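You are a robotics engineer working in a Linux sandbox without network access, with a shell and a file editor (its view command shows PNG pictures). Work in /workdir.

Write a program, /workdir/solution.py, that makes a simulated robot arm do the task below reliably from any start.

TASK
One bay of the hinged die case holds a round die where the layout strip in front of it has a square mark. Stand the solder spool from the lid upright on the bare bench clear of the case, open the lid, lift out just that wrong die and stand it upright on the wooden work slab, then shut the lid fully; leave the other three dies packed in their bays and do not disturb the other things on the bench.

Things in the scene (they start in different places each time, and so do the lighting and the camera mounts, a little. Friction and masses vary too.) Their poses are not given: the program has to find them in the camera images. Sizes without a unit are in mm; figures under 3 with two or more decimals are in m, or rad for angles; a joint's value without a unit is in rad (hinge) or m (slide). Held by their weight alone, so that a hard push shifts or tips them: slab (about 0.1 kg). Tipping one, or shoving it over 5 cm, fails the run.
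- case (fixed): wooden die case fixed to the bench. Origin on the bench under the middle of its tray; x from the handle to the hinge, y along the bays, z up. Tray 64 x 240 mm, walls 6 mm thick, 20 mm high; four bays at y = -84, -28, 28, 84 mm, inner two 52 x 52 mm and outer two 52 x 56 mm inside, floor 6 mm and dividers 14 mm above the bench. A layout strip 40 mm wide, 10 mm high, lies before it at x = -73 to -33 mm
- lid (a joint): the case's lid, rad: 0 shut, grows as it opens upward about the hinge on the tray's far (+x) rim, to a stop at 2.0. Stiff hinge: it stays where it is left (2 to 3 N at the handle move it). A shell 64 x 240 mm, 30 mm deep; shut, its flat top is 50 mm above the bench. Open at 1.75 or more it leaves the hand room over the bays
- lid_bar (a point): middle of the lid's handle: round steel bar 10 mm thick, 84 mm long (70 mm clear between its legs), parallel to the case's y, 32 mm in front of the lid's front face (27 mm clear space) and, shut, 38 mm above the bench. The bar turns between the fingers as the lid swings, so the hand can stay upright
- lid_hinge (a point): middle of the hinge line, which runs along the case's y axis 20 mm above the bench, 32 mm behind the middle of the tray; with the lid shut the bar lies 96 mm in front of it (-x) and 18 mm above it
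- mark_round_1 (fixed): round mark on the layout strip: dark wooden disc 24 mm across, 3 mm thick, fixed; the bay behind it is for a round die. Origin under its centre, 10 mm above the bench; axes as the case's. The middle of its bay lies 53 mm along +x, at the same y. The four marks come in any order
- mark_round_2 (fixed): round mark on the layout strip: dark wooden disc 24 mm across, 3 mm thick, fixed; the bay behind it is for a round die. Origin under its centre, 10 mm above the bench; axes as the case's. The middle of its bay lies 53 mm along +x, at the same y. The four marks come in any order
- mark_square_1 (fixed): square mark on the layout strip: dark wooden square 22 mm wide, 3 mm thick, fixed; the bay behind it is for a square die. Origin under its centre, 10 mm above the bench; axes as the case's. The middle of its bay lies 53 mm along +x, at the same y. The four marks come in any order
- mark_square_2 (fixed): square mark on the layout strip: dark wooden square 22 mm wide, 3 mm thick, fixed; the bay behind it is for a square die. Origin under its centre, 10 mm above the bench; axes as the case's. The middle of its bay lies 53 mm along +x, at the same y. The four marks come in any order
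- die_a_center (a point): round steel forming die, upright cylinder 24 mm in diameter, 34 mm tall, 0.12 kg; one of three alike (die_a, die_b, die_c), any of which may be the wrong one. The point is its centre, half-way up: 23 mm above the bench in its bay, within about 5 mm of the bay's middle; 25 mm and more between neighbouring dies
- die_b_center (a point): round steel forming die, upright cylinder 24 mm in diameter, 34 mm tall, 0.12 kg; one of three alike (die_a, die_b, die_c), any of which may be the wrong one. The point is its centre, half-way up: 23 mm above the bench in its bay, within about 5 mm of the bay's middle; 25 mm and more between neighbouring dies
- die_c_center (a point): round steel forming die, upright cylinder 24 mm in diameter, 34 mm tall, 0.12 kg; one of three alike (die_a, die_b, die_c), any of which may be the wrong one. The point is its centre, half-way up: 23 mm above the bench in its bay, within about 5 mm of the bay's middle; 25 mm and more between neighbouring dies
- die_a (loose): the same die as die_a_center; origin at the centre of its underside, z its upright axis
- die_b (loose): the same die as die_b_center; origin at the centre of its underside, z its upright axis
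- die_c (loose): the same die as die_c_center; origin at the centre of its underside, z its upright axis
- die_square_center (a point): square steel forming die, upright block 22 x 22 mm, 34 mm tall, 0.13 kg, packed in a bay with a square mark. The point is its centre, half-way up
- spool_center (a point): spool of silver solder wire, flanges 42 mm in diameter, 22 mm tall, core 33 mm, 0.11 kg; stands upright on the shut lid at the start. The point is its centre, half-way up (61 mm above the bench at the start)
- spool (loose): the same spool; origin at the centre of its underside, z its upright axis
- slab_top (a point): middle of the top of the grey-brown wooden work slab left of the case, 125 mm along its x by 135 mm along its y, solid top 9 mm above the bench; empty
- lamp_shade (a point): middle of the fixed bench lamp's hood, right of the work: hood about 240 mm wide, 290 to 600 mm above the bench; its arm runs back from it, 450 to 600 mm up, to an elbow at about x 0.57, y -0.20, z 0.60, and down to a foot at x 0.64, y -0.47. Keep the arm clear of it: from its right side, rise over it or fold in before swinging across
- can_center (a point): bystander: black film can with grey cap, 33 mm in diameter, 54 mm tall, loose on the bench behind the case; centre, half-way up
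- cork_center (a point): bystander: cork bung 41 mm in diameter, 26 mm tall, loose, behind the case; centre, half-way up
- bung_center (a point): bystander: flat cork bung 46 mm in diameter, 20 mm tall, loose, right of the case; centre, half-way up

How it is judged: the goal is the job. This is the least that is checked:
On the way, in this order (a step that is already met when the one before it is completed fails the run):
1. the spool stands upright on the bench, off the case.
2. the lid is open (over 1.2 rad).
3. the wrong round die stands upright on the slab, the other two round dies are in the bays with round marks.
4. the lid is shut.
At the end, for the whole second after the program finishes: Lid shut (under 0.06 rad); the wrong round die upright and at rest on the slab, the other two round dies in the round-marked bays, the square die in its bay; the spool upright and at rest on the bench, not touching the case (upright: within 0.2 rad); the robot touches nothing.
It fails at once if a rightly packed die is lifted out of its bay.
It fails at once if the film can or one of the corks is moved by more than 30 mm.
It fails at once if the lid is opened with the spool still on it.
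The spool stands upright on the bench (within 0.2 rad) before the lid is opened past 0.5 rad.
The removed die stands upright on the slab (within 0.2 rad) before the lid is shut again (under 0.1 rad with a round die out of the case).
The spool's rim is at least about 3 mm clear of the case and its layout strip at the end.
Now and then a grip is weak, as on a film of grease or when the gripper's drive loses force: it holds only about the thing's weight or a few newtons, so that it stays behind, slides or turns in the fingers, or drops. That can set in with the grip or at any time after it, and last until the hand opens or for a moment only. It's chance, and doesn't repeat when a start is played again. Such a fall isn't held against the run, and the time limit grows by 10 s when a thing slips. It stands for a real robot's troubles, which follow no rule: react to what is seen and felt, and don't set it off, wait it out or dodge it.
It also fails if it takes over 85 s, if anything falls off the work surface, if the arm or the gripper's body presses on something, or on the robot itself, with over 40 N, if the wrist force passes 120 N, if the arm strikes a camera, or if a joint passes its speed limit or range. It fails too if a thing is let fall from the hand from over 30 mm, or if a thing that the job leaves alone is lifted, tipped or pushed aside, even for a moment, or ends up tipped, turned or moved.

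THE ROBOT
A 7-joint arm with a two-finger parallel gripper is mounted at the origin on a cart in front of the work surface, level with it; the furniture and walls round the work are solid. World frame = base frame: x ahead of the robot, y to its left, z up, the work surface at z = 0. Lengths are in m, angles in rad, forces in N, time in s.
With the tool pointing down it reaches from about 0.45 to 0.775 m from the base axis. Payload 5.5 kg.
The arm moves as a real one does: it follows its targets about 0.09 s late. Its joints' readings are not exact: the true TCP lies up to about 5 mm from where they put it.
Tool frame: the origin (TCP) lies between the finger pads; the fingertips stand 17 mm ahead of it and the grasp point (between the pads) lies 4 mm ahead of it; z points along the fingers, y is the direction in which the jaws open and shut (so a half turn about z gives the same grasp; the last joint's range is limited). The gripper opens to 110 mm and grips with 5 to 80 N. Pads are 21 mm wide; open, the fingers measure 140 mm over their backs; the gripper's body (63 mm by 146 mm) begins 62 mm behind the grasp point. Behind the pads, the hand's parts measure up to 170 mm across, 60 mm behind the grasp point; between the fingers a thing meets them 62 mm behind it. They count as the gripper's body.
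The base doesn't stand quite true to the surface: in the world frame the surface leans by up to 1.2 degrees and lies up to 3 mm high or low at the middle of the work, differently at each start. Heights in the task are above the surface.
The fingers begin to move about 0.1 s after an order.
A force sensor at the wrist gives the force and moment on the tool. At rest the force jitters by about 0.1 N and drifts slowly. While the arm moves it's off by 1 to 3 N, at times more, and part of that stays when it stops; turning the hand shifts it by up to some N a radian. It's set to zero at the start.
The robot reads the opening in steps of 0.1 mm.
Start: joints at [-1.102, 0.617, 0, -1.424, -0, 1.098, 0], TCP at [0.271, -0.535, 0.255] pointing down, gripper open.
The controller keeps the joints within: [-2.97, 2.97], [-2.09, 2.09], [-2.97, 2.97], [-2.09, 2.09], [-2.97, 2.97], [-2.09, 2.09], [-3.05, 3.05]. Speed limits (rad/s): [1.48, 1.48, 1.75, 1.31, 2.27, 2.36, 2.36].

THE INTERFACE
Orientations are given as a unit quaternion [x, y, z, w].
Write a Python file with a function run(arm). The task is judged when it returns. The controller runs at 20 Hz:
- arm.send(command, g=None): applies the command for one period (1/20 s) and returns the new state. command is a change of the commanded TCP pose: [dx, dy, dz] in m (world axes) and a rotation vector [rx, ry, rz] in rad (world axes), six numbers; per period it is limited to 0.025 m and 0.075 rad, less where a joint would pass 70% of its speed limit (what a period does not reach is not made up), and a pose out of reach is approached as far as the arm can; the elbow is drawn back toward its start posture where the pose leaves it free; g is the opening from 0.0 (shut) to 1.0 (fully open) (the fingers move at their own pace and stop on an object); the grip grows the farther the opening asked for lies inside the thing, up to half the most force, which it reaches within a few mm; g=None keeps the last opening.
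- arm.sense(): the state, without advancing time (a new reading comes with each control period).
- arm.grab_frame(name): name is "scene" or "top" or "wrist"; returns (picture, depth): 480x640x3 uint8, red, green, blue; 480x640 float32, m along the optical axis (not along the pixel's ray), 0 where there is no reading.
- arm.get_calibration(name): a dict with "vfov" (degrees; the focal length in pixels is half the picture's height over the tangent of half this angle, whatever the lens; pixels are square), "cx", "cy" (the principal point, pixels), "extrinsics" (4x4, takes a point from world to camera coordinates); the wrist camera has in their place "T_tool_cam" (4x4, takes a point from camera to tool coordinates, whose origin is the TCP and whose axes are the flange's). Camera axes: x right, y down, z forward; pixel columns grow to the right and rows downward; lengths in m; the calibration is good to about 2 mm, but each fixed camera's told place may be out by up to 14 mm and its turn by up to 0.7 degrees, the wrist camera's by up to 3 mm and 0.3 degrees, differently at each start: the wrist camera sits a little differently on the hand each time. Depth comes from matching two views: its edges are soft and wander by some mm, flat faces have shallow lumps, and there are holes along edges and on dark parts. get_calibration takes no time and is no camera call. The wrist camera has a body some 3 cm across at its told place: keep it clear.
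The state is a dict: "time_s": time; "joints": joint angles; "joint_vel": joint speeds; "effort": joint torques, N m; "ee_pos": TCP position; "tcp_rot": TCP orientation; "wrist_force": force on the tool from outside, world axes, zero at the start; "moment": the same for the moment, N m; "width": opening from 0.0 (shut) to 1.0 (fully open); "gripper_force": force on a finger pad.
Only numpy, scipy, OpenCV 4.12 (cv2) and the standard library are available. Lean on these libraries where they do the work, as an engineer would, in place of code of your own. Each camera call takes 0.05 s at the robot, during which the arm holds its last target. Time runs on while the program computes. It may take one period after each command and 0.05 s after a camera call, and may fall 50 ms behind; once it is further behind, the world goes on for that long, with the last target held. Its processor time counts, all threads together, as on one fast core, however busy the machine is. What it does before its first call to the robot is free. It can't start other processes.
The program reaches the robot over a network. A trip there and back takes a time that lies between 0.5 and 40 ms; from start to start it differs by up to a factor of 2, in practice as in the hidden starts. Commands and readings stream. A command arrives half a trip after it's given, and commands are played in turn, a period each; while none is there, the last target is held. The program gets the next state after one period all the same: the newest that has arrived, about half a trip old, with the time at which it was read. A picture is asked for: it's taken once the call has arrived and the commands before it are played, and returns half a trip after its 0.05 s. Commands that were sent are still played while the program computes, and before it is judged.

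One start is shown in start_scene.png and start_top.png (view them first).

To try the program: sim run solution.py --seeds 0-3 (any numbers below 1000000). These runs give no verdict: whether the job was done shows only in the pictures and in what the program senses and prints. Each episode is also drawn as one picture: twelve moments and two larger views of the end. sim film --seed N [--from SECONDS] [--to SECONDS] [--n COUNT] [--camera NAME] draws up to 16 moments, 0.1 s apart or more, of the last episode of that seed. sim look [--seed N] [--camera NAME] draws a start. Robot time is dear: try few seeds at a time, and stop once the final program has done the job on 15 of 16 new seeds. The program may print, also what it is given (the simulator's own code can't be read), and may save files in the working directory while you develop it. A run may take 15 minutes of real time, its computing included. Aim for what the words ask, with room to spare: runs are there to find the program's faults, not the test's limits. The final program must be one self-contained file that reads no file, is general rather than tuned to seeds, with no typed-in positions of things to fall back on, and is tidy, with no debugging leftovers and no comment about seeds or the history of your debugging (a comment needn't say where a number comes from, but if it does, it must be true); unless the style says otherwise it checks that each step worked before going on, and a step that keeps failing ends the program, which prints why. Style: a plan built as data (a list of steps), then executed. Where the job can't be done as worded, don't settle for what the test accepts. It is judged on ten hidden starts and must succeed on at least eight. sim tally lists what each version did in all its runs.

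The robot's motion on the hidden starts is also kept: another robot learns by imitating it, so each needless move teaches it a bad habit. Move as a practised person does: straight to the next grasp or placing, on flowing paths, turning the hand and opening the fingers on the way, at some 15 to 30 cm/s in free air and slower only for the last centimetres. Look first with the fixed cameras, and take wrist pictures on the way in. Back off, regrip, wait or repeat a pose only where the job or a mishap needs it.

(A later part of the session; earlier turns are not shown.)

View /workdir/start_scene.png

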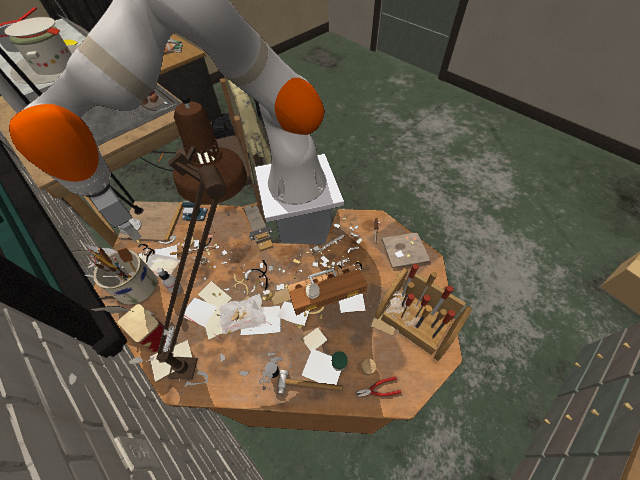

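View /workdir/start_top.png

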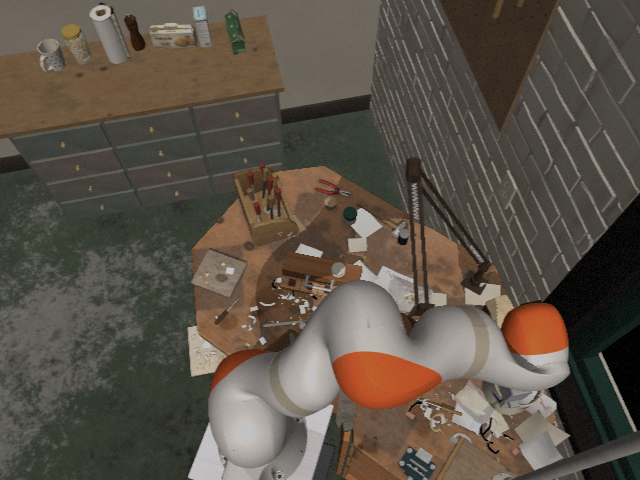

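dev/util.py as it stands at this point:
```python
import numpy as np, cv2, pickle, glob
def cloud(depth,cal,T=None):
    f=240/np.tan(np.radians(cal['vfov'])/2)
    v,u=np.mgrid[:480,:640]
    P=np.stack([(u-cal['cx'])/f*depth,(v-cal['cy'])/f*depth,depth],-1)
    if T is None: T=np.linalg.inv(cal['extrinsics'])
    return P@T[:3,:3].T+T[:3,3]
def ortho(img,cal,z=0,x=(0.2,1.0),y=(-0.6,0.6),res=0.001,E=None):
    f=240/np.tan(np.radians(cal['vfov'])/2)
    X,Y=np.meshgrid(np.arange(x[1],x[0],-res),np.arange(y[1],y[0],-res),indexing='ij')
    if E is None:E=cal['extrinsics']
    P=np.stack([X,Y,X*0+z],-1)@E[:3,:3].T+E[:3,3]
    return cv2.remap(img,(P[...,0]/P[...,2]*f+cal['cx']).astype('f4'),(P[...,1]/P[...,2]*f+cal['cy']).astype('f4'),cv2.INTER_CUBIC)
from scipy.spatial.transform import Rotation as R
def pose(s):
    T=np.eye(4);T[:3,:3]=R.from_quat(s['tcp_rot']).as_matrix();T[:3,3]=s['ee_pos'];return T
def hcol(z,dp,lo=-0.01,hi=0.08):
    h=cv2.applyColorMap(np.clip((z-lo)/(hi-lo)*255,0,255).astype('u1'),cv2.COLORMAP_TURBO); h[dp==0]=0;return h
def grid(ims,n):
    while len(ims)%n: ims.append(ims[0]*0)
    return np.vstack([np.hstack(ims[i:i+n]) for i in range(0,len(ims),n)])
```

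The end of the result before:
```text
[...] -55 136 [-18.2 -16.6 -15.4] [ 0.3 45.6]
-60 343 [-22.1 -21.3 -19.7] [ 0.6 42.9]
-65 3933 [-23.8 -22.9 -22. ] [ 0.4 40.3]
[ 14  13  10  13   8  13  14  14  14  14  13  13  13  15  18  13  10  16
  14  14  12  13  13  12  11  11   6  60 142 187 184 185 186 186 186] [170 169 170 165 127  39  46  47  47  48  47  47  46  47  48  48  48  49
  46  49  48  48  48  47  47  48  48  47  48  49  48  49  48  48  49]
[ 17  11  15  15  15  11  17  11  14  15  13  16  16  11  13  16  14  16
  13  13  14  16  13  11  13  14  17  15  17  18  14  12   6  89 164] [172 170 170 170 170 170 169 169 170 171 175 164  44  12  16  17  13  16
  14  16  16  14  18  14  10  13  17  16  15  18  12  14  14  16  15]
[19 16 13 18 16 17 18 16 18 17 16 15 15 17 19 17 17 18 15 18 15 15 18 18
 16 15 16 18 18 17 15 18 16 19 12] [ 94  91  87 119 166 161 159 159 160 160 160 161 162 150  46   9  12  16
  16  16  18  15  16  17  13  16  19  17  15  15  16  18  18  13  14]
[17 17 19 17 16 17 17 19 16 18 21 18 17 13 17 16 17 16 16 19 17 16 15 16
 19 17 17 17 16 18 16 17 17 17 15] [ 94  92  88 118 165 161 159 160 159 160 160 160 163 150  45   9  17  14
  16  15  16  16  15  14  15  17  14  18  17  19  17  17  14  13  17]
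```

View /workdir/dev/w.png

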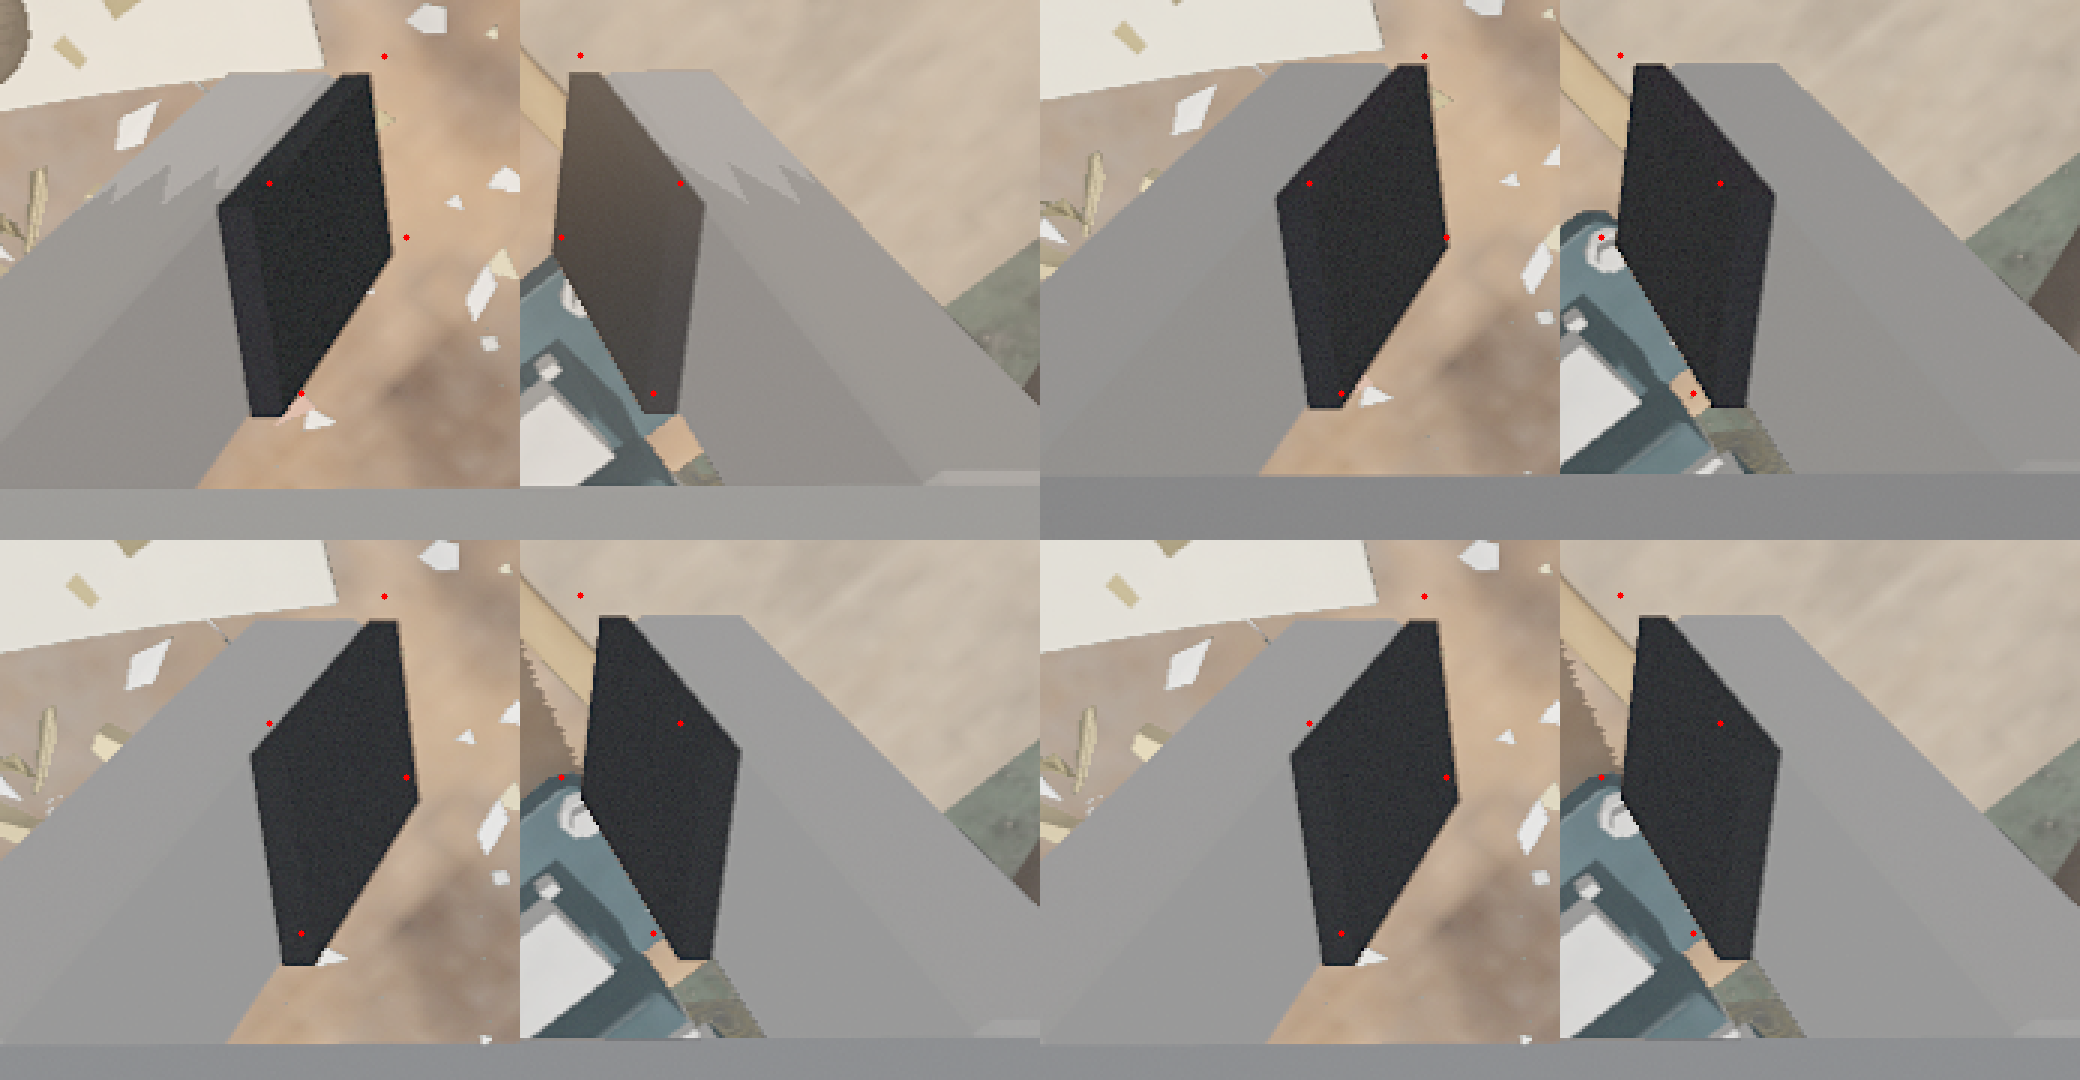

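```bash
cd /workdir/dev; cat > v5.py <<'E'
from util import *
from scipy.optimize import least_squares, minimize
from scipy.ndimage import map_coordinates
d=pickle.load(open(f'log_1455.pkl','rb'));c=d['cal']['wrist']
f=240/np.tan(np.radians(c['vfov'])/2);T=c['T_tool_cam']
fr=[pickle.load(open(f,'rb'))['wrist'][0] for f in sorted(glob.glob('start_*.pkl'))]
for im,dp in fr:
    g=cv2.GaussianBlur(np.clip((im.max(2).astype('f4')-50)/40,0,1),(0,0),1.2)
    def cost(p):
        s=0
        for sg in(-1,1):
            Q=np.array([[x,sg*y,z] for x in(-p[3],p[3]) for y in(55,55+p[4]) for z in(17,p[5])])/1000
            q=(Q-T[:3,3]-p[:3]/1000)@T[:3,:3]@R.from_rotvec([0,0,p[6]/1000]).as_matrix(); uv=q[:,:2]/q[:,2:]*f+[c['cx'],c['cy']]
            h=cv2.convexHull(uv.astype('f4'),returnPoints=False)[:,0];h=uv[h]
            for a,b in zip(h,np.roll(h,-1,0)):
                n=np.array([b[1]-a[1],a[0]-b[0]]);L=np.linalg.norm(n);n/=L
                pts=a+np.linspace(.1,.9,20)[:,None]*(b-a)
                s+=L*(map_coordinates(g,(pts+n).T[::-1],order=1)-map_coordinates(g,(pts-n).T[::-1],order=1)).mean()
        return -s
    best=min((np.array([x,y,z,10.5,3,-10,0.]) for x in range(-3,4) for y in range(-3,4) for z in (-2,0,2)),key=cost)
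    for k in range(2): best=minimize(cost,best,method='Nelder-Mead',options=dict(initial_simplex=np.vstack([best,best+np.eye(7)*.5]))).x
    print(best.round(2),cost(best))
    P=cloud(dp,c,T)*1000;m=(dp>0)&(abs(P[...,2]+25)<10)&(abs(abs(P[...,1])-64)<3);print('side x',np.median(P[m][:,0])+best[0])
# timing
for n,(im,dp),b,a,k in d['frames'][2:10]:
  out=[]
  for s in (b,a):
    P=cloud(dp,c,pose(s)@T)[dp>0][::7];P=P[P[:,2]<.09]
    co=np.array([0,0,np.median(P[:,2])]);A=np.c_[P[:,0]-.52,P[:,1]-.1,np.ones(len(P))]
    for t in(.01,.006,.003,.002,.0015,.0015):
        m=abs(P[:,2]-A@co)<t;co=np.linalg.lstsq(A[m],P[m,2],rcond=None)[0]
    h=P[:,2]-A@co
    out.append((co*1000).round(1))
  print(round(a['time_s']-b['time_s'],3),out,[round(np.median(h[abs(h-z)<.004])*1000,1) for z in(.05,.072)])
E
python3 v5.py 2>&1 | grep -v -i warn
```

```text
[-1.23 -1.29  1.13 10.48  2.78 -9.48  2.04] -299.6133414579757
side x -10.745647259810273
[ 0.09  0.85  1.86 10.47  2.89 -9.35  1.2 ] -306.92059520272494
side x -11.040417209056606
[ -0.81   1.64   1.49  11.3    1.31 -12.36   3.19] -308.06243007388065
side x -10.030954197085357
0.067 [array([ 7.4, 16.7,  6.8]), array([ 7.4, 16.7,  6.8])] [np.float64(49.9), np.float64(71.6)]
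0.058 [array([ 7.1, 16.4,  8.2]), array([ 6.8, 16.3, -2.6])] [np.float64(49.9), np.float64(71.6)]
0.067 [array([ 7.2, 16.4,  7.8]), array([ 6.9, 16.4, -1.9])] [np.float64(49.9), np.float64(71.6)]
0.058 [array([ 7.5, 16.5,  6.6]), array([ 7.5, 16.5,  6.6])] [np.float64(49.9), np.float64(71.6)]
0.058 [array([ 7.7, 15.9,  7. ]), array([ 7.7, 15.9,  7. ])] [np.float64(49.9), np.float64(71.6)]
0.058 [array([ 0.3, 17.4,  6.6]), array([ 0.2, 17.5,  6.6])] [np.float64(49.9), np.float64(71.6)]
0.058 [array([-0.1, 17. ,  6. ]), array([-0.2, 17.2,  5.8])] [np.float64(49.8), np.float64(72.1)]
0.058 [array([-1.3, 18.4,  4.9]), array([-1.3, 18.4,  4.9])] [np.float64(51.3), np.float64(75.8)]
```

```bash
cd /workdir; cat > solution.py <<'E'
"""Take the wrongly packed round die out of the hinged die case.

The job is the list PLAN at the end of the file.  Each step checks its own result and is tried
again, from what the cameras then see, if it did not work.  Lengths are in m, angles in rad.
Once the case is found, all places are given in its frame, whose z = 0 is the bench.
"""
from collections import namedtuple
from dataclasses import dataclass

import cv2
import numpy as np
from scipy.optimize import least_squares
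from scipy.spatial.transform import Rotation

cv2.setNumThreads(1)

# ---- The robot
PERIOD = 0.05
MAX_OPENING = 0.110
TIP = 0.017                       # fingertips ahead of the TCP
PAD_CORNERS = np.array([[x, y, z] for x in (-0.0105, 0.0105) for y in (0, 0.003)
                        for z in (-0.0095, TIP)])
FAST, CARRY, APPROACH, CREEP = 0.28, 0.20, 0.09, 0.02     # m/s
TURN_RATE = 1.2                   # rad/s
BUMP_FORCE, TOUCH_FORCE = 25.0, 4.0
ALONG, ACROSS = 0.0, -np.pi / 2   # hand headings: jaws along the case's y, or along its x

# ---- The things
LID_SIZE, LID_TOP = (0.064, 0.240), 0.050
HINGE = np.array([0.032, 0.020])                # (x, z)
BAR_REACH, BAR_RISE = np.hypot(0.096, 0.018), np.arctan2(0.018, 0.096)
BAR_RADIUS = 0.005
LID_OPEN, LID_OPEN_ENOUGH, LID_SHUT_ENOUGH = 1.90, 1.75, 0.03
BAYS, BAY_FLOOR, WALL_TOP = (-0.084, -0.028, 0.028, 0.084), 0.006, 0.020
MARK_X, MARK_TOP = -0.053, 0.013
SLAB_SIZE, SLAB_TOP = (0.125, 0.135), 0.009
OVER_LAMP = 0.65                  # TCP height at which the fingers clear the lamp
OVERVIEW_HEIGHT = 0.40


class StepFailed(Exception):
    """A step did not work; the message says why."""


@dataclass
class Thing:
    """An upright round thing that is to be moved."""
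    name: str
    radius: float
    height: float
    grip_depth: float             # how far the fingertips go below its top
    opening: float                # jaw opening for taking and releasing it
    base: np.ndarray = None       # centre of its underside, as last known
    goal: np.ndarray = None
    mislaid: bool = False


# ======================================================================== geometry

def transform(frame, points):
    return np.asarray(points) @ frame[:3, :3].T + frame[:3, 3]


def planar_frame(x, y, yaw, z=0.0):
    frame = np.eye(4)
    frame[:3, :3] = Rotation.from_euler("z", yaw).as_matrix()
    frame[:3, 3] = x, y, z
    return frame


def heading_of(frame):
    return np.arctan2(frame[1, 0], frame[0, 0])


def raised(point, dz):
    return np.asarray(point, float) + [0, 0, dz]


def at_height(point, z):
    return np.array([point[0], point[1], z])


def bar_position(angle):
    """Middle of the lid's handle at a lid angle."""
    return np.array([HINGE[0] - BAR_REACH * np.cos(angle + BAR_RISE), 0,
                     HINGE[1] + BAR_REACH * np.sin(angle + BAR_RISE)])


def lid_angle(bar):
    return np.arctan2(bar[2] - HINGE[1], HINGE[0] - bar[0]) - BAR_RISE


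def rectangle_distance(x, y, size):
    """Signed distance from the outline of a centred rectangle, negative inside."""
    return np.maximum(np.abs(x) - size[0] / 2, np.abs(y) - size[1] / 2)


# ======================================================================== vision

PlanView = namedtuple("PlanView", "x y height colour")


class View:
    """A colour and depth picture with the pose of the camera that took it."""

    def __init__(self, colour, depth, calibration, pose):
        self.colour, self.depth, self.pose = colour, depth, pose
        self.focal = depth.shape[0] / 2 / np.tan(np.radians(calibration["vfov"]) / 2)
        self.centre = np.array([calibration["cx"], calibration["cy"]])
        holes = (depth <= 0).astype(np.uint8)
        _, nearest = cv2.distanceTransformWithLabels(holes, cv2.DIST_L1, 3,
                                                     labelType=cv2.DIST_LABEL_PIXEL)
        self.filled = depth[holes == 0][nearest - 1]

    def project(self, camera_points):
        return camera_points[..., :2] / camera_points[..., 2:] * self.focal + self.centre

    def cloud(self, frame, stride):
        """The measured points in a frame, without the smear along steep depth edges."""
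        kernel = np.ones((3, 3), np.uint8)
        jump = cv2.morphologyEx(self.filled, cv2.MORPH_GRADIENT, kernel)
        good = ((self.depth > 0) & (jump < 0.02 * self.depth))[::stride, ::stride]
        v, u = np.nonzero(good)
        z = self.depth[::stride, ::stride][good]
        rays = (np.c_[u, v] * stride - self.centre) / self.focal
        return transform(np.linalg.inv(frame) @ self.pose, np.c_[rays * z[:, None], z])

    def plan(self, frame, level, centre, half_size, cell):
        """A grid on the plane z = level, with the height and colour seen toward each cell."""
        x, y = np.meshgrid(*(c + np.arange(-round(h / cell), round(h / cell) + 1) * cell
                             for c, h in zip(centre, half_size)), indexing="ij")
        points = transform(np.linalg.inv(self.pose) @ frame, np.dstack([x, y, 0 * x + level]))
        pixels = self.project(points).astype(np.float32)
        depth = cv2.remap(self.filled, pixels, None, cv2.INTER_NEAREST, borderValue=np.nan)
        eye = (np.linalg.inv(frame) @ self.pose)[2, 3]
        height = eye + (level - eye) * depth / points[..., 2]
        return PlanView(x, y, height, cv2.remap(self.colour, pixels, None, cv2.INTER_LINEAR))


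def camera_shift(view, opening):
    """How far the wrist camera sits from its told place, from where it sees the black pads.

    The view's pose is the told one in the tool frame.
    """
    darkness = np.clip((90 - view.colour.max(axis=2).astype(np.float32)) / 40, 0, 1)
    pads = [(PAD_CORNERS + [0, opening / 2, 0]) * [1, side, 1] for side in (-1, 1)]

    def pixels(pad, shift):
        return view.project(transform(np.linalg.inv(view.pose), pad - shift))

    seen, border, search = [], 5, 25
    for pad in pads:
        told = pixels(pad, np.zeros(3))
        corner = told.min(axis=0).astype(int) - border
        w, h = told.max(axis=0).astype(int) + border - corner
        template = np.zeros((h, w), np.uint8)
        hull = cv2.convexHull(np.round((told - corner) * 16).astype(np.int32))
        cv2.fillConvexPoly(template, hull, 1, shift=4)
        u, v = corner - search
        match = cv2.matchTemplate(darkness[v:v + h + 2 * search, u:u + w + 2 * search],
                                  template.astype(np.float32), cv2.TM_CCOEFF_NORMED)
        _, score, _, best = cv2.minMaxLoc(match)
        if score < 0.6:
            return np.zeros(3)
        seen.append(told.mean(axis=0) + best - search)
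    fit = least_squares(lambda mm: np.ravel([pixels(pad, mm / 1000).mean(axis=0) - place
                                             for pad, place in zip(pads, seen)]), np.zeros(3))
    return np.clip(fit.x / 1000, -0.004, 0.004)


def find_bench(view, tolerance):
    """A frame on the bench top, above or below the world's origin and headed like it."""
    points = view.cloud(np.eye(4), 5)
    reach = np.hypot(points[:, 0], points[:, 1])
    points = points[(np.abs(points[:, 2]) < 0.05) & (reach > 0.35) & (reach < 0.9)]
    if len(points) < 300:
        raise StepFailed("the bench is not in view")
    design = np.c_[points[:, :2], np.ones(len(points))]
    plane = np.array([0, 0, np.median(points[:, 2])])
    for factor in (8, 4, 3, 2, 1.5, 1, 1, 1):
        near = np.abs(points[:, 2] - design @ plane) < factor * tolerance
        plane = np.linalg.lstsq(design[near], points[near, 2], rcond=None)[0]
    frame = planar_frame(0, 0, 0, plane[2])
    frame[:3, :3] = Rotation.from_rotvec([plane[1], -plane[0], 0]).as_matrix()
    return frame


def match_shape(plan, level, tolerance, distance, extent, allowed=True):
    """Best place for a flat top at a level whose outline has the given signed distance.

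    Returns (score, x, y).  The score is 1 for a full view of such a top with lower ground all
    round it; parts that are hidden by something higher count neither way.
    """
    cell = plan.x[1, 0] - plan.x[0, 0]
    evidence = ((np.abs(plan.height - level) < tolerance).astype(np.float32)
                - (plan.height < level - tolerance))
    n = int((extent + 0.01) / cell) + 1
    d = distance(*np.mgrid[-n:n + 1, -n:n + 1] * cell)
    inside, around = d < 0, (d > 0.001) & (d < 0.009)
    kernel = (inside / inside.sum() - around / around.sum()).astype(np.float32) / 2
    score = np.where(allowed, cv2.filter2D(evidence, -1, kernel,
                                           borderType=cv2.BORDER_CONSTANT), -1)
    best = np.unravel_index(score.argmax(), score.shape)
    return score[best], plan.x[best], plan.y[best]


def outline(plan, level, tolerance):
    """Points where a top at a level falls away to lower ground."""
    def grown(mask, size):
        return cv2.dilate(mask.astype(np.uint8), np.ones((size, size), np.uint8)) > 0

    edge = ((np.abs(plan.height - level) < tolerance) & grown(plan.height < level - tolerance, 3)
            & ~grown(plan.height > level + tolerance, 7))
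    return np.c_[plan.x[edge], plan.y[edge]]


def find_rectangle(plan, level, tolerance, size, yaws):
    """Returns (score, x, y, yaw) of the best match for a rectangular top."""
    def turned(yaw):
        c, s = np.cos(yaw), np.sin(yaw)
        return lambda x, y: rectangle_distance(c * x + s * y, c * y - s * x, size)

    return max((*match_shape(plan, level, tolerance, turned(yaw), np.hypot(*size) / 2), yaw)
               for yaw in yaws)


def fit_case(view, case):
    """The case's frame, refined on the outline of the shut lid."""
    for reach in (0.03, 0.005):
        plan = view.plan(case, LID_TOP, (0, 0), (0.07, 0.16), 0.001)
        edge = outline(plan, LID_TOP, 0.005)
        edge = edge[np.abs(rectangle_distance(*edge.T, LID_SIZE)) < reach]
        if len(edge) < 150:
            raise StepFailed("the lid's outline is not in view")

        def misfit(p):
            x, y = (edge - p[:2]).T
            c, s = np.cos(p[2]), np.sin(p[2])
            return rectangle_distance(c * x + s * y, c * y - s * x, LID_SIZE) - p[3]

        fit = least_squares(misfit, np.zeros(4), loss="cauchy", f_scale=reach / 5,
                            x_scale=[1, 1, 10, 1], max_nfev=20)
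        case = case @ planar_frame(*fit.x[:3])
    return case


Top = namedtuple("Top", "base squareness")


def find_upright(view, frame, thing, base, reach):
    """The flat top of a thing that stands within reach of base; None if there is none.

    Its squareness is the outline's four-cornered swing in mm: under 1 for a round thing.
    """
    level, half = base[2] + thing.height, reach + thing.radius + 0.012
    plan = view.plan(frame, level, base[:2], (half, half), 0.0007)
    score, x, y = match_shape(plan, level, 0.004, lambda x, y: np.hypot(x, y) - thing.radius,
                              thing.radius, np.hypot(plan.x - base[0], plan.y - base[1]) < reach)
    if score < 0.6:
        return None
    level = np.nanmedian(plan.height[np.hypot(plan.x - x, plan.y - y) < 0.7 * thing.radius])
    plan = view.plan(frame, level, (x, y), [thing.radius + 0.008] * 2, 0.0004)
    edge = outline(plan, level, 0.003) - (x, y)
    radius, angle = np.hypot(*edge.T), np.arctan2(edge[:, 1], edge[:, 0])
    near = np.abs(radius - thing.radius) < 0.006
    if near.sum() < 60:
        return None
    waves = np.c_[np.cos(angle), np.sin(angle), np.cos(4 * angle), np.sin(4 * angle), 0 * angle + 1]
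    dx, dy, a, b, _ = np.linalg.lstsq(waves[near], radius[near], rcond=None)[0]
    return Top(np.array([x + dx, y + dy, level - thing.height]), 1000 * np.hypot(a, b))


def find_bar(view, case, tips):
    """Middle of the lid's handle at whatever angle, from points below the fingertips' height."""
    points = view.cloud(case, 2)
    points = points[(np.abs(points[:, 1]) < 0.030) & (points[:, 2] > 0.025)
                    & (points[:, 2] < tips - 0.005)][:, [0, 2]]
    points = points[np.abs(np.linalg.norm(points - HINGE, axis=1) - BAR_REACH) < 0.011]
    stations = np.array([bar_position(a)[[0, 2]] for a in np.arange(-0.04, 2.05, 0.02)])
    near = np.linalg.norm(points - stations[:, None], axis=2) < BAR_RADIUS + 0.004
    best = near.sum(axis=1).argmax()
    points = points[near[best]]
    if len(points) < 40:
        raise StepFailed("the lid's handle is not in view")
    x, z = least_squares(lambda c: np.linalg.norm(points - c, axis=1) - BAR_RADIUS,
                         np.median(points, axis=0) - [0, 0.004], loss="soft_l1", f_scale=0.001).x
    return np.array([x, 0, z])


def read_marks(view, case):
    """For each bay, evidence that its mark is square (above 0) or round (below 0)."""
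    cell = 0.0005
    angle = np.linspace(0, 2 * np.pi, 48, endpoint=False)
    rays = np.c_[np.cos(angle), np.sin(angle)]
    shapes = (0.011 / np.abs(rays).max(axis=1, keepdims=True), 0.012)
    shifts = np.mgrid[-6:7, -6:7].reshape(2, -1).T[:, None]
    evidence = []
    for y in BAYS:
        plan = view.plan(case, MARK_TOP, (MARK_X, y), (0.02, 0.02), cell)
        shade = np.log(plan.colour[..., 1] + 5.0)
        shade[~(plan.height < MARK_TOP + 0.006)] = np.nan
        scores = []
        for radius in shapes:
            inner, outer = (shade[tuple((np.round(rays * (radius + d) / cell).astype(int) + shifts
                                         + len(shade) // 2).T)] for d in (-0.0008, 0.0008))
            scores.append(np.nan_to_num(np.clip(outer - inner, -0.7, 0.7)).mean(axis=0).max())
        evidence.append(scores[0] - scores[1])
    return np.array(evidence)


def highest_points(view, frame, plan):
    """For each cell of a plan view, the highest point measured over it (-inf if none)."""
    cell = plan.x[1, 0] - plan.x[0, 0]
    points = view.cloud(frame, 2)
    points = points[points[:, 2] < 0.3]
    index = np.round((points[:, :2] - (plan.x[0, 0], plan.y[0, 0])) / cell).astype(int)
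    inside = np.all((index >= 0) & (index < plan.x.shape), axis=1)
    highest = np.full(plan.x.shape, -np.inf, np.float32)
    np.maximum.at(highest, tuple(index[inside].T), points[inside, 2])
    return highest


def find_bare_spot(view, case, spool):
    """The nearest place for the spool on bare wood, with room for the hand and the open lid."""
    cell = 0.003
    plan = view.plan(case, 0, (0.05, 0), (0.3, 0.3), cell)
    flat = np.abs(plan.height) < 0.003
    warmth = np.log((plan.colour[..., 0] + 5.0) / (plan.colour[..., 1] + 5.0))
    bare = flat & (warmth > 0.55 * np.median(warmth[flat]))
    room = cv2.distanceTransform(bare.astype(np.uint8), cv2.DIST_L2, 5) * cell - spool.radius

    highest = highest_points(view, case, plan)

    def highest_near(half_x, half_y):
        return cv2.dilate(highest, np.ones((2 * round(half_x / cell) + 1,
                                            2 * round(half_y / cell) + 1), np.uint8))

    hand_fits = ((highest_near(0.06, 0.035) < 0.008) & (highest_near(0.10, 0.05) < 0.055)
                 & (highest_near(0.04, 0.11) < 0.10))
    world = transform(case, np.dstack([plan.x, plan.y, 0 * plan.x]))
    reach = np.hypot(world[..., 0], world[..., 1])
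    behind_open_lid = plan.x > HINGE[0] + 0.06 + spool.radius
    beside_case = plan.y < -LID_SIZE[1] / 2 - 0.03 - spool.radius
    usable = (hand_fits & (behind_open_lid | beside_case) & (reach > 0.46) & (reach < 0.75)
              & (world[..., 1] > -0.08) & (room > 0))
    if not usable.any():
        raise StepFailed("there is no bare place for the spool")
    cost = np.hypot(plan.x - spool.base[0], plan.y - spool.base[1]) - 8 * np.minimum(room, 0.012)
    best = np.unravel_index(np.where(usable, cost, np.inf).argmin(), cost.shape)
    return np.array([plan.x[best], plan.y[best], 0])


# ======================================================================== motion

class Stroke:
    """One movement, eased in and out.  Strokes that overlap in time add up to a flowing path.

    shape maps progress, 0 to 1, to the displacement [x, y, z, heading] made so far.
    """

    def __init__(self, shape, cruise, ramp):
        self.shape, self.cruise, self.ramp, self.time = shape, max(cruise, ramp), ramp, 0.0

    @property
    def progress(self):
        def travelled(t):
            u = np.clip(t / self.ramp, 0, 1)
            return self.ramp * (u - np.sin(np.pi * u) / np.pi) / 2 + max(t - self.ramp, 0)

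        return (travelled(self.time) - travelled(self.time - self.cruise)) / self.cruise

    @property
    def done(self):
        return self.time >= self.cruise + self.ramp

    @property
    def rest(self):
        return self.shape(1.0) - self.shape(self.progress)


class Hand:
    """The downward-pointing hand.  Its heading is the direction in which its camera lies.

    Places and headings are given in self.frame.
    """

    def __init__(self, arm):
        self.arm, self.state = arm, arm.sense()
        self.calibration = arm.get_calibration("wrist")
        self.mount = np.array(self.calibration["T_tool_cam"])
        self.frame = np.eye(4)
        camera_side = Rotation.from_quat(self.state["tcp_rot"]).apply([-1, 0, 0])
        self.commanded = np.r_[self.state["ee_pos"], np.arctan2(camera_side[1], camera_side[0])]
        self.end = self.commanded.copy()          # where the running strokes lead
        self.strokes = []
        self.opening = None
        self.holding = None                       # name of the thing that must stay in the jaws
        self.usual_force = self.force

    @property
    def position(self):
        return transform(np.linalg.inv(self.frame), self.state["ee_pos"])

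    @property
    def destination(self):
        return transform(np.linalg.inv(self.frame), self.end[:3])

    @property
    def force(self):
        return np.array(self.state["wrist_force"])

    @property
    def width(self):
        return self.state["width"] * MAX_OPENING

    def tick(self):
        """Plays one control period, watching for collisions and for a lost grip."""
        for stroke in self.strokes:
            stroke.time += PERIOD
        self.strokes = [stroke for stroke in self.strokes if not stroke.done]
        target = self.end - sum(stroke.rest for stroke in self.strokes)
        change, self.commanded = target - self.commanded, target
        self.state = self.arm.send([*change[:3], 0, 0, change[3]],
                                   None if self.opening is None else self.opening / MAX_OPENING)
        surprise = self.force - self.usual_force
        self.usual_force = self.usual_force + 0.1 * surprise
        if self.strokes and np.linalg.norm(surprise) > BUMP_FORCE:
            self.stop_on_contact()
            raise StepFailed("the hand ran into something")
        if self.holding and self.width < self.held_width - 0.003:
            name, self.holding = self.holding, None
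            self.brake()
            raise StepFailed(f"the {name} slipped from the fingers")

    def begin(self, shape, cruise, ramp):
        stroke = Stroke(shape, cruise, ramp)
        self.strokes.append(stroke)
        self.end = self.end + shape(1.0)
        return stroke

    def head_for(self, place, speed, heading=None, ramp=0.4):
        """Starts a straight stroke from the end of the earlier ones to a place."""
        turn = 0 if heading is None else heading + heading_of(self.frame) - self.end[3]
        change = np.r_[transform(self.frame, place) - self.end[:3], turn]
        cruise = max(np.linalg.norm(change[:3]) / speed, abs(turn) / TURN_RATE)
        return self.begin(lambda progress: progress * change, cruise, ramp)

    def follow(self, stroke, blend=0.0):
        """Plays until no more than the blend distance is left of a stroke."""
        while not stroke.done and np.linalg.norm(stroke.rest * [1, 1, 1, 0.1]) > blend:
            self.tick()

    def move(self, place, speed, heading=None, blend=0.0, ramp=0.4):
        self.follow(self.head_for(place, speed, heading, ramp), blend)

    def finish(self, wait=0.0):
        while self.strokes:
            self.tick()
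        for _ in range(round(wait / PERIOD)):
            self.tick()

    def brake(self):
        """Drops the running strokes and comes to rest over a few periods."""
        speed = sum((stroke.shape(stroke.progress) for stroke in self.strokes), np.zeros(4))
        for stroke in self.strokes:
            stroke.time -= PERIOD
            speed = speed - stroke.shape(stroke.progress)
        self.strokes, self.end = [], self.commanded.copy()
        for share in (0.7, 0.4, 0.15):
            self.end = self.end + share * speed
            self.tick()

    def stop_on_contact(self):
        """Drops the running strokes, along with the way by which the arm lags its target."""
        self.strokes, self.end = [], np.r_[self.state["ee_pos"], self.commanded[3]]

    def grip(self, name, thickness):
        """Closes the jaws and checks that something of the right thickness is between them."""
        self.opening = max(thickness - 0.008, 0)
        for count in range(20):
            before = self.width
            self.tick()
            if count >= 3 and abs(self.width - before) < 0.0003:
                break
        if abs(self.width - thickness) > 0.004:
            raise StepFailed(f"the fingers missed the {name}")
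        self.holding, self.held_width = name, self.width

    def release(self, opening):
        self.holding, self.opening = None, opening
        for _ in range(12):
            self.tick()
            if self.width > min(opening - 0.002, self.held_width + 0.006):
                break

    def look(self):
        """A wrist picture, placed where the moving hand was when it was taken."""
        before = self.arm.sense()
        colour, depth = self.arm.grab_frame("wrist")
        after = self.state = self.arm.sense()
        share = np.clip(1 - PERIOD / max(after["time_s"] - before["time_s"], PERIOD), 0, 1)
        self.pose_at_look = np.eye(4)
        self.pose_at_look[:3, :3] = Rotation.from_quat(
            [before["tcp_rot"], after["tcp_rot"]]).mean([1 - share, share]).as_matrix()
        self.pose_at_look[:3, 3] = np.average([before["ee_pos"], after["ee_pos"]], axis=0,
                                              weights=[1 - share, share])
        return View(colour, depth, self.calibration, self.pose_at_look @ self.mount)

    def calibrate_camera(self):
        view = View(*self.arm.grab_frame("wrist"), self.calibration, self.mount)
        self.mount[:3, 3] += camera_shift(view, self.width)


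# ======================================================================== the job

class Job:
    """The steps of the job and what is known of the scene."""

    def __init__(self, arm):
        self.arm, self.hand = arm, Hand(arm)
        self.spool = Thing("spool", 0.021, 0.022, grip_depth=0.019, opening=0.064)
        self.die = Thing("die", 0.012, 0.034, grip_depth=0.017, opening=0.035)
        self.marks = np.zeros(len(BAYS))          # summed evidence from read_marks
        self.bar = bar_position(0)
        self.view = None                          # the latest wrist picture

    @property
    def case(self):
        return self.hand.frame

    def look(self):
        self.view = self.hand.look()
        return self.view

    # ---- Finding things

    def find_case(self):
        """Finds the case roughly with the scene camera."""
        calibration = self.arm.get_calibration("scene")
        view = View(*self.arm.grab_frame("scene"), calibration,
                    np.linalg.inv(calibration["extrinsics"]))
        bench = find_bench(view, 0.003)
        plan = view.plan(bench, LID_TOP, (0.6, 0.05), (0.3, 0.4), 0.004)
        score, x, y, yaw = find_rectangle(plan, LID_TOP, 0.012, LID_SIZE, np.arange(-1, 1, 0.06))
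        if score < 0.55:
            raise StepFailed("the scene camera does not see the case")
        self.hand.calibrate_camera()
        self.hand.frame = planar_frame(x, y, yaw)

    def cross_lamp(self):
        """Rises beside the lamp, crosses above it and starts down toward the case."""
        hand, to_case = self.hand, np.linalg.inv(self.case)
        start = hand.state["ee_pos"]
        top = at_height(start * 0.9, OVER_LAMP)
        hand.move(transform(to_case, top), FAST, blend=0.12, ramp=0.6)
        hand.move([-0.02, 0.03, OVER_LAMP], FAST, ACROSS, blend=0.10, ramp=0.6)
        hand.move([0, 0.05, OVERVIEW_HEIGHT], FAST, blend=0.03, ramp=0.6)

    def survey(self):
        """Finds the case, the spool, the slab and a place for the spool in one wrist picture."""
        hand = self.hand
        view = self.look()
        bench = find_bench(view, 0.001)
        hand.frame = fit_case(view, bench @ planar_frame(*self.case[:2, 3], heading_of(self.case)))
        hand.tick()
        top = find_upright(view, self.case, self.spool, np.array([0, 0, LID_TOP]), 0.12)
        if top is None:
            raise StepFailed("there is no spool on the lid")
        self.spool.base = top.base
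        hand.tick()
        self.spool.goal = find_bare_spot(view, self.case, self.spool)
        self.marks += read_marks(view, self.case)
        hand.tick()
        plan = view.plan(self.case, SLAB_TOP, (-0.03, 0.3), (0.25, 0.2), 0.004)
        score, x, y, _ = find_rectangle(plan, SLAB_TOP, 0.004, SLAB_SIZE,
                                        np.arange(0, np.pi / 2, 0.13))
        if score < 0.45:
            raise StepFailed("the slab is not in view")
        self.die.goal = np.array([x, y, SLAB_TOP])

    def choose_die(self):
        """Picks out the round die that stands behind a square mark."""
        view, self.view = self.view or self.look(), None
        self.marks += read_marks(view, self.case)
        order = np.argsort(self.marks)
        if self.marks[order[2]] - self.marks[order[1]] < 0.1:
            raise StepFailed("the marks cannot be told apart")
        tops = [find_upright(view, self.case, self.die, np.array([0, BAYS[bay], BAY_FLOOR]), 0.015)
                for bay in order[2:]]
        print("marks", self.marks.round(2), tops)
        if None in tops or abs(tops[0].squareness - tops[1].squareness) < 0.4:
            self.hand.move([0, np.mean([BAYS[bay] for bay in order[2:]]), 0.17], CARRY)
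            raise StepFailed("the dies behind the square marks cannot be told apart")
        self.die.base = min(tops, key=lambda top: top.squareness).base

    # ---- Moving things

    def come_down(self, hover, grasp, heading, measure):
        """Goes by way of hover down to grasp, which measure(view) corrects on the way down."""
        hand = self.hand
        travel = hand.head_for(hover, FAST, heading)
        hand.follow(travel, blend=0.02)
        hand.head_for(grasp, APPROACH)
        hand.follow(travel, blend=0.002)
        try:
            grasp = measure(self.look())
        except StepFailed:
            hand.brake()
            raise
        hand.head_for(grasp, APPROACH, ramp=0.15)
        hand.finish()
        return grasp

    def pick(self, thing, hover_height, heading):
        def grasp_place():
            return raised(thing.base, thing.height - thing.grip_depth + TIP)

        def measure(view):
            top = find_upright(view, self.case, thing, thing.base, 0.012)
            print("pick", thing.base, top)
            if top is None:
                raise StepFailed(f"the {thing.name} is not where it was")
            thing.base = top.base
            return grasp_place()

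        self.hand.opening = thing.opening
        self.come_down(at_height(thing.base, hover_height), grasp_place(), heading, measure)
        self.hand.grip(thing.name, 2 * thing.radius)

    def put_down(self, thing, heading):
        """Carries the thing level to above its goal, lowers it until it touches, and lets go."""
        hand = self.hand
        above_base = thing.height - thing.grip_depth + TIP
        hand.move(at_height(thing.goal, hand.destination[2]), CARRY, heading, blend=0.015)
        hand.move(raised(thing.goal, above_base + 0.006), APPROACH, blend=0.003, ramp=0.3)
        free = hand.usual_force[2]
        creep = hand.head_for(raised(thing.goal, above_base - 0.006), CREEP, ramp=0.1)
        while not creep.done and hand.force[2] - free < TOUCH_FORCE:
            hand.tick()
        print("touch", hand.position - raised(thing.goal, above_base), hand.force[2] - free)
        hand.stop_on_contact()
        hand.release(thing.opening)
        thing.base = thing.goal

    def check_placed(self, thing, height):
        """Rises off the thing and looks on the way whether it stands where it should."""
        hand = self.hand
        hand.follow(hand.head_for(at_height(hand.destination, height), CARRY), blend=0.015)
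        top = find_upright(self.look(), self.case, thing, thing.goal, 0.015)
        print("placed", thing.goal, top)
        if top is None:
            raise StepFailed(f"the {thing.name} does not stand where it was put")

    def move_spool(self):
        hand, spool = self.hand, self.spool
        self.pick(spool, 0.16, ACROSS)
        hand.move(raised(hand.destination, 0.018), CARRY, blend=0.010, ramp=0.25)
        self.put_down(spool, ACROSS)
        self.check_placed(spool, 0.11)

    def move_die(self):
        hand, die = self.hand, self.die
        self.pick(die, 0.135, ALONG)
        hand.move(raised(hand.destination, WALL_TOP - BAY_FLOOR + 0.016), CARRY, blend=0.010,
                  ramp=0.25)
        if die.base[1] < BAYS[-1] - 0.02:         # round the other dies, not over them
            hand.move([-0.07, die.base[1], hand.destination[2]], CARRY, blend=0.035, ramp=0.35)
        self.put_down(die, ACROSS)
        self.check_placed(die, 0.15)

    # ---- The lid

    def swing_lid(self, angle):
        """Takes the handle, swings the lid to an angle, lets go and looks where the lid is."""
        hand = self.hand

        def measure(view):
            self.bar = find_bar(view, self.case, hand.position[2] - TIP)
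            self.marks += read_marks(view, self.case)
            print("bar", self.bar, lid_angle(self.bar), self.bar - bar_position(lid_angle(self.bar)))
            return raised(self.bar, 0.004)

        hand.opening = 0.022
        self.come_down(raised(self.bar, 0.072), raised(self.bar, 0.004), ACROSS, measure)
        hand.grip("handle", 2 * BAR_RADIUS)

        start, turn = lid_angle(self.bar), self.case[:3, :3]
        sweep = angle - start
        arc = hand.begin(lambda progress: np.r_[turn @ (bar_position(start + progress * sweep)
                                                        - bar_position(start)), 0],
                         abs(sweep) * BAR_REACH / 0.13, 0.5)
        free = hand.usual_force
        while not arc.done:
            hand.tick()
            print("  ", round(start + arc.progress * sweep, 2), ((hand.force - free) @ turn).round(1), round(hand.state["gripper_force"], 1), round(hand.width * 1000, 1))
        if angle == 0:
            press = hand.head_for(raised(hand.destination, -0.008), CREEP, ramp=0.1)
            while not press.done and hand.force[2] - free[2] < 9:
                hand.tick()
                print("  p", ((hand.force - free) @ turn).round(1), hand.position)
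            hand.stop_on_contact()
        hand.release(0.022)
        hand.move(raised(hand.destination, 0.05), CARRY, blend=0.010, ramp=0.3)
        self.bar = find_bar(self.look(), self.case, hand.position[2] - TIP)
        print("lid", self.bar, lid_angle(self.bar))
        return lid_angle(self.bar)

    def open_lid(self):
        angle = self.swing_lid(LID_OPEN)
        if angle < LID_OPEN_ENOUGH:
            raise StepFailed(f"the lid opened only to {angle:.2f} rad")

    def shut_lid(self):
        angle = self.swing_lid(0)
        if angle > LID_SHUT_ENOUGH:
            raise StepFailed(f"the lid is still {angle:.2f} rad open")


Step = namedtuple("Step", "name action tries")

PLAN = [
    Step("find the case", Job.find_case, 3),
    Step("cross over the lamp", Job.cross_lamp, 1),
    Step("survey the work", Job.survey, 3),
    Step("stand the spool on the bench", Job.move_spool, 1),
    Step("open the lid", Job.open_lid, 1),
    Step("pick out the wrong die", Job.choose_die, 3),
    Step("stand the die on the slab", Job.move_die, 1),
    Step("shut the lid", Job.shut_lid, 1),
]


def run(arm):
    job = Job(arm)
    for step in PLAN:
        for _ in range(step.tries):
            try:
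                step.action(job)
                print(step.name, job.hand.state["time_s"])
                break
            except StepFailed as failure:
                print(f"{step.name}: {failure}")
        else:
            print(f"Stopped: could not {step.name}.")
            return
    job.hand.finish()
    print("Done.")
E
cd dev; cat > off.py <<'E'
import sys,time;sys.path.insert(0,'..')
from util import *
from solution import *
np.set_printoptions(precision=4,suppress=True)
def tm(n,f):
    t=time.process_time();r=f();print(n,'%.0fms'%((time.process_time()-t)*1e3),r if n[0]!='_' else '');return r
for f in sorted(glob.glob('start_*.pkl')):
    d=pickle.load(open(f,'rb'));fr,c=d['scene']
    v=tm('_view',lambda:View(*fr,c,np.linalg.inv(c['extrinsics'])))
    b=tm('_bench',lambda:find_bench(v,.003))
    plan=v.plan(b, LID_TOP, (0.6, 0.05), (0.3, 0.4), 0.004)
    r=tm('case',lambda:find_rectangle(plan, LID_TOP, 0.012, LID_SIZE, np.arange(-1, 1, 0.06)))
    fr,c=d['wrist'];sh=tm('shift',lambda:camera_shift(View(*fr,c,c['T_tool_cam']),.11))
d=pickle.load(open('log_1455.pkl','rb'));c=d['cal']['wrist'];M=c['T_tool_cam'].copy();M[:3,3]+=sh
V=[View(*f[1],c,pose(f[2])@M) for f in d['frames'][2:8]]
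v=V[0];b=tm('bench',lambda:find_bench(v,.001))
case=tm('case',lambda:fit_case(v,b@planar_frame(*r[1:])))
sp=Thing("spool", 0.021, 0.022,0,0)
sp.base=tm('spool',lambda:find_upright(v,case,sp,np.array([0,0,.05]),.12)).base
tm('spot',lambda:find_bare_spot(v,case,sp))
plan = v.plan(case, SLAB_TOP, (-0.03, 0.3), (0.25, 0.2), 0.004)
tm('slab',lambda:find_rectangle(plan, SLAB_TOP, 0.004, SLAB_SIZE,np.arange(0, np.pi / 2, 0.13)))
for v in V:
    tm('marks',lambda:read_marks(v,case));tm('bar',lambda:find_bar(v,case,.1));tm('sp',lambda:find_upright(v,case,sp,sp.base,.012))
E
python3 off.py
```

```text
_view 7ms 
_bench 4ms 
case 55ms (np.float32(0.8194108), np.float64(0.528), np.float64(0.030000000000000002), np.float64(0.3800000000000012))
shift 15ms [-0.0013 -0.0013  0.0008]
_view 3ms 
_bench 2ms 
case 54ms (np.float32(0.8273397), np.float64(0.528), np.float64(0.030000000000000002), np.float64(0.3200000000000012))
shift 14ms [-0.0001  0.0009  0.0015]
_view 3ms 
_bench 2ms 
case 55ms (np.float32(0.7752984), np.float64(0.52), np.float64(-0.009999999999999995), np.float64(0.08000000000000096))
shift 13ms [-0.0018  0.0017  0.0013]
bench 3ms [[ 1.     -0.0001 -0.0072  0.    ]
 [-0.0001  0.9999 -0.0167  0.    ]
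 [ 0.0072  0.0167  0.9998  0.0001]
 [ 0.      0.      0.      1.    ]]
case 10ms [[ 0.999  -0.0439 -0.0072  0.5258]
 [ 0.0438  0.9989 -0.0167 -0.0147]
 [ 0.0079  0.0163  0.9998  0.0037]
 [ 0.      0.      0.      1.    ]]
spool 35ms Top(base=array([-0.0036,  0.0139,  0.0497]), squareness=np.float64(0.4538492108099407))
spot 17ms [0.191 0.027 0.   ]
slab 25ms (np.float32(0.78766584), np.float64(-0.082), np.float64(0.308), np.float64(0.0))
marks 7ms [ 0.1945 -0.1067 -0.1157  0.2217]
bar 14ms [-0.0649  0.      0.0371]
sp 8ms Top(base=array([-0.0035,  0.0139,  0.0497]), squareness=np.float64(0.29840913528671914))
marks 3ms [ 0.0474 -0.1607 -0.0817  0.2742]
bar 14ms [-0.0655  0.      0.0389]
sp 8ms Top(base=array([-0.0038,  0.0128,  0.051 ]), squareness=np.float64(0.2945157225414903))
marks 3ms [ 0.     -0.187  -0.1481  0.2426]
bar 15ms [-0.0659  0.      0.0387]
sp 8ms Top(base=array([-0.0038,  0.0126,  0.0507]), squareness=np.float64(0.1012482703728353))
marks 6ms [ 0.     -0.1614 -0.1571  0.3059]
bar 15ms [-0.0658  0.      0.0375]
sp 8ms Top(base=array([-0.0039,  0.0123,  0.0494]), squareness=np.float64(0.0568820911955417))
marks 3ms [ 0.     -0.1238 -0.145   0.2861]
bar 15ms [-0.0658  0.      0.038 ]
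sp 8ms Top(base=array([-0.0039,  0.0115,  0.0499]), squareness=np.float64(0.019855871538063962))
marks 6ms [ 0.076  -0.1718  0.0118  0.1583]
bar 14ms [-0.0666  0.      0.0379]
sp 8ms Top(base=array([-0.0039,  0.0125,  0.0493]), squareness=np.float64(0.12637229228882377))
```

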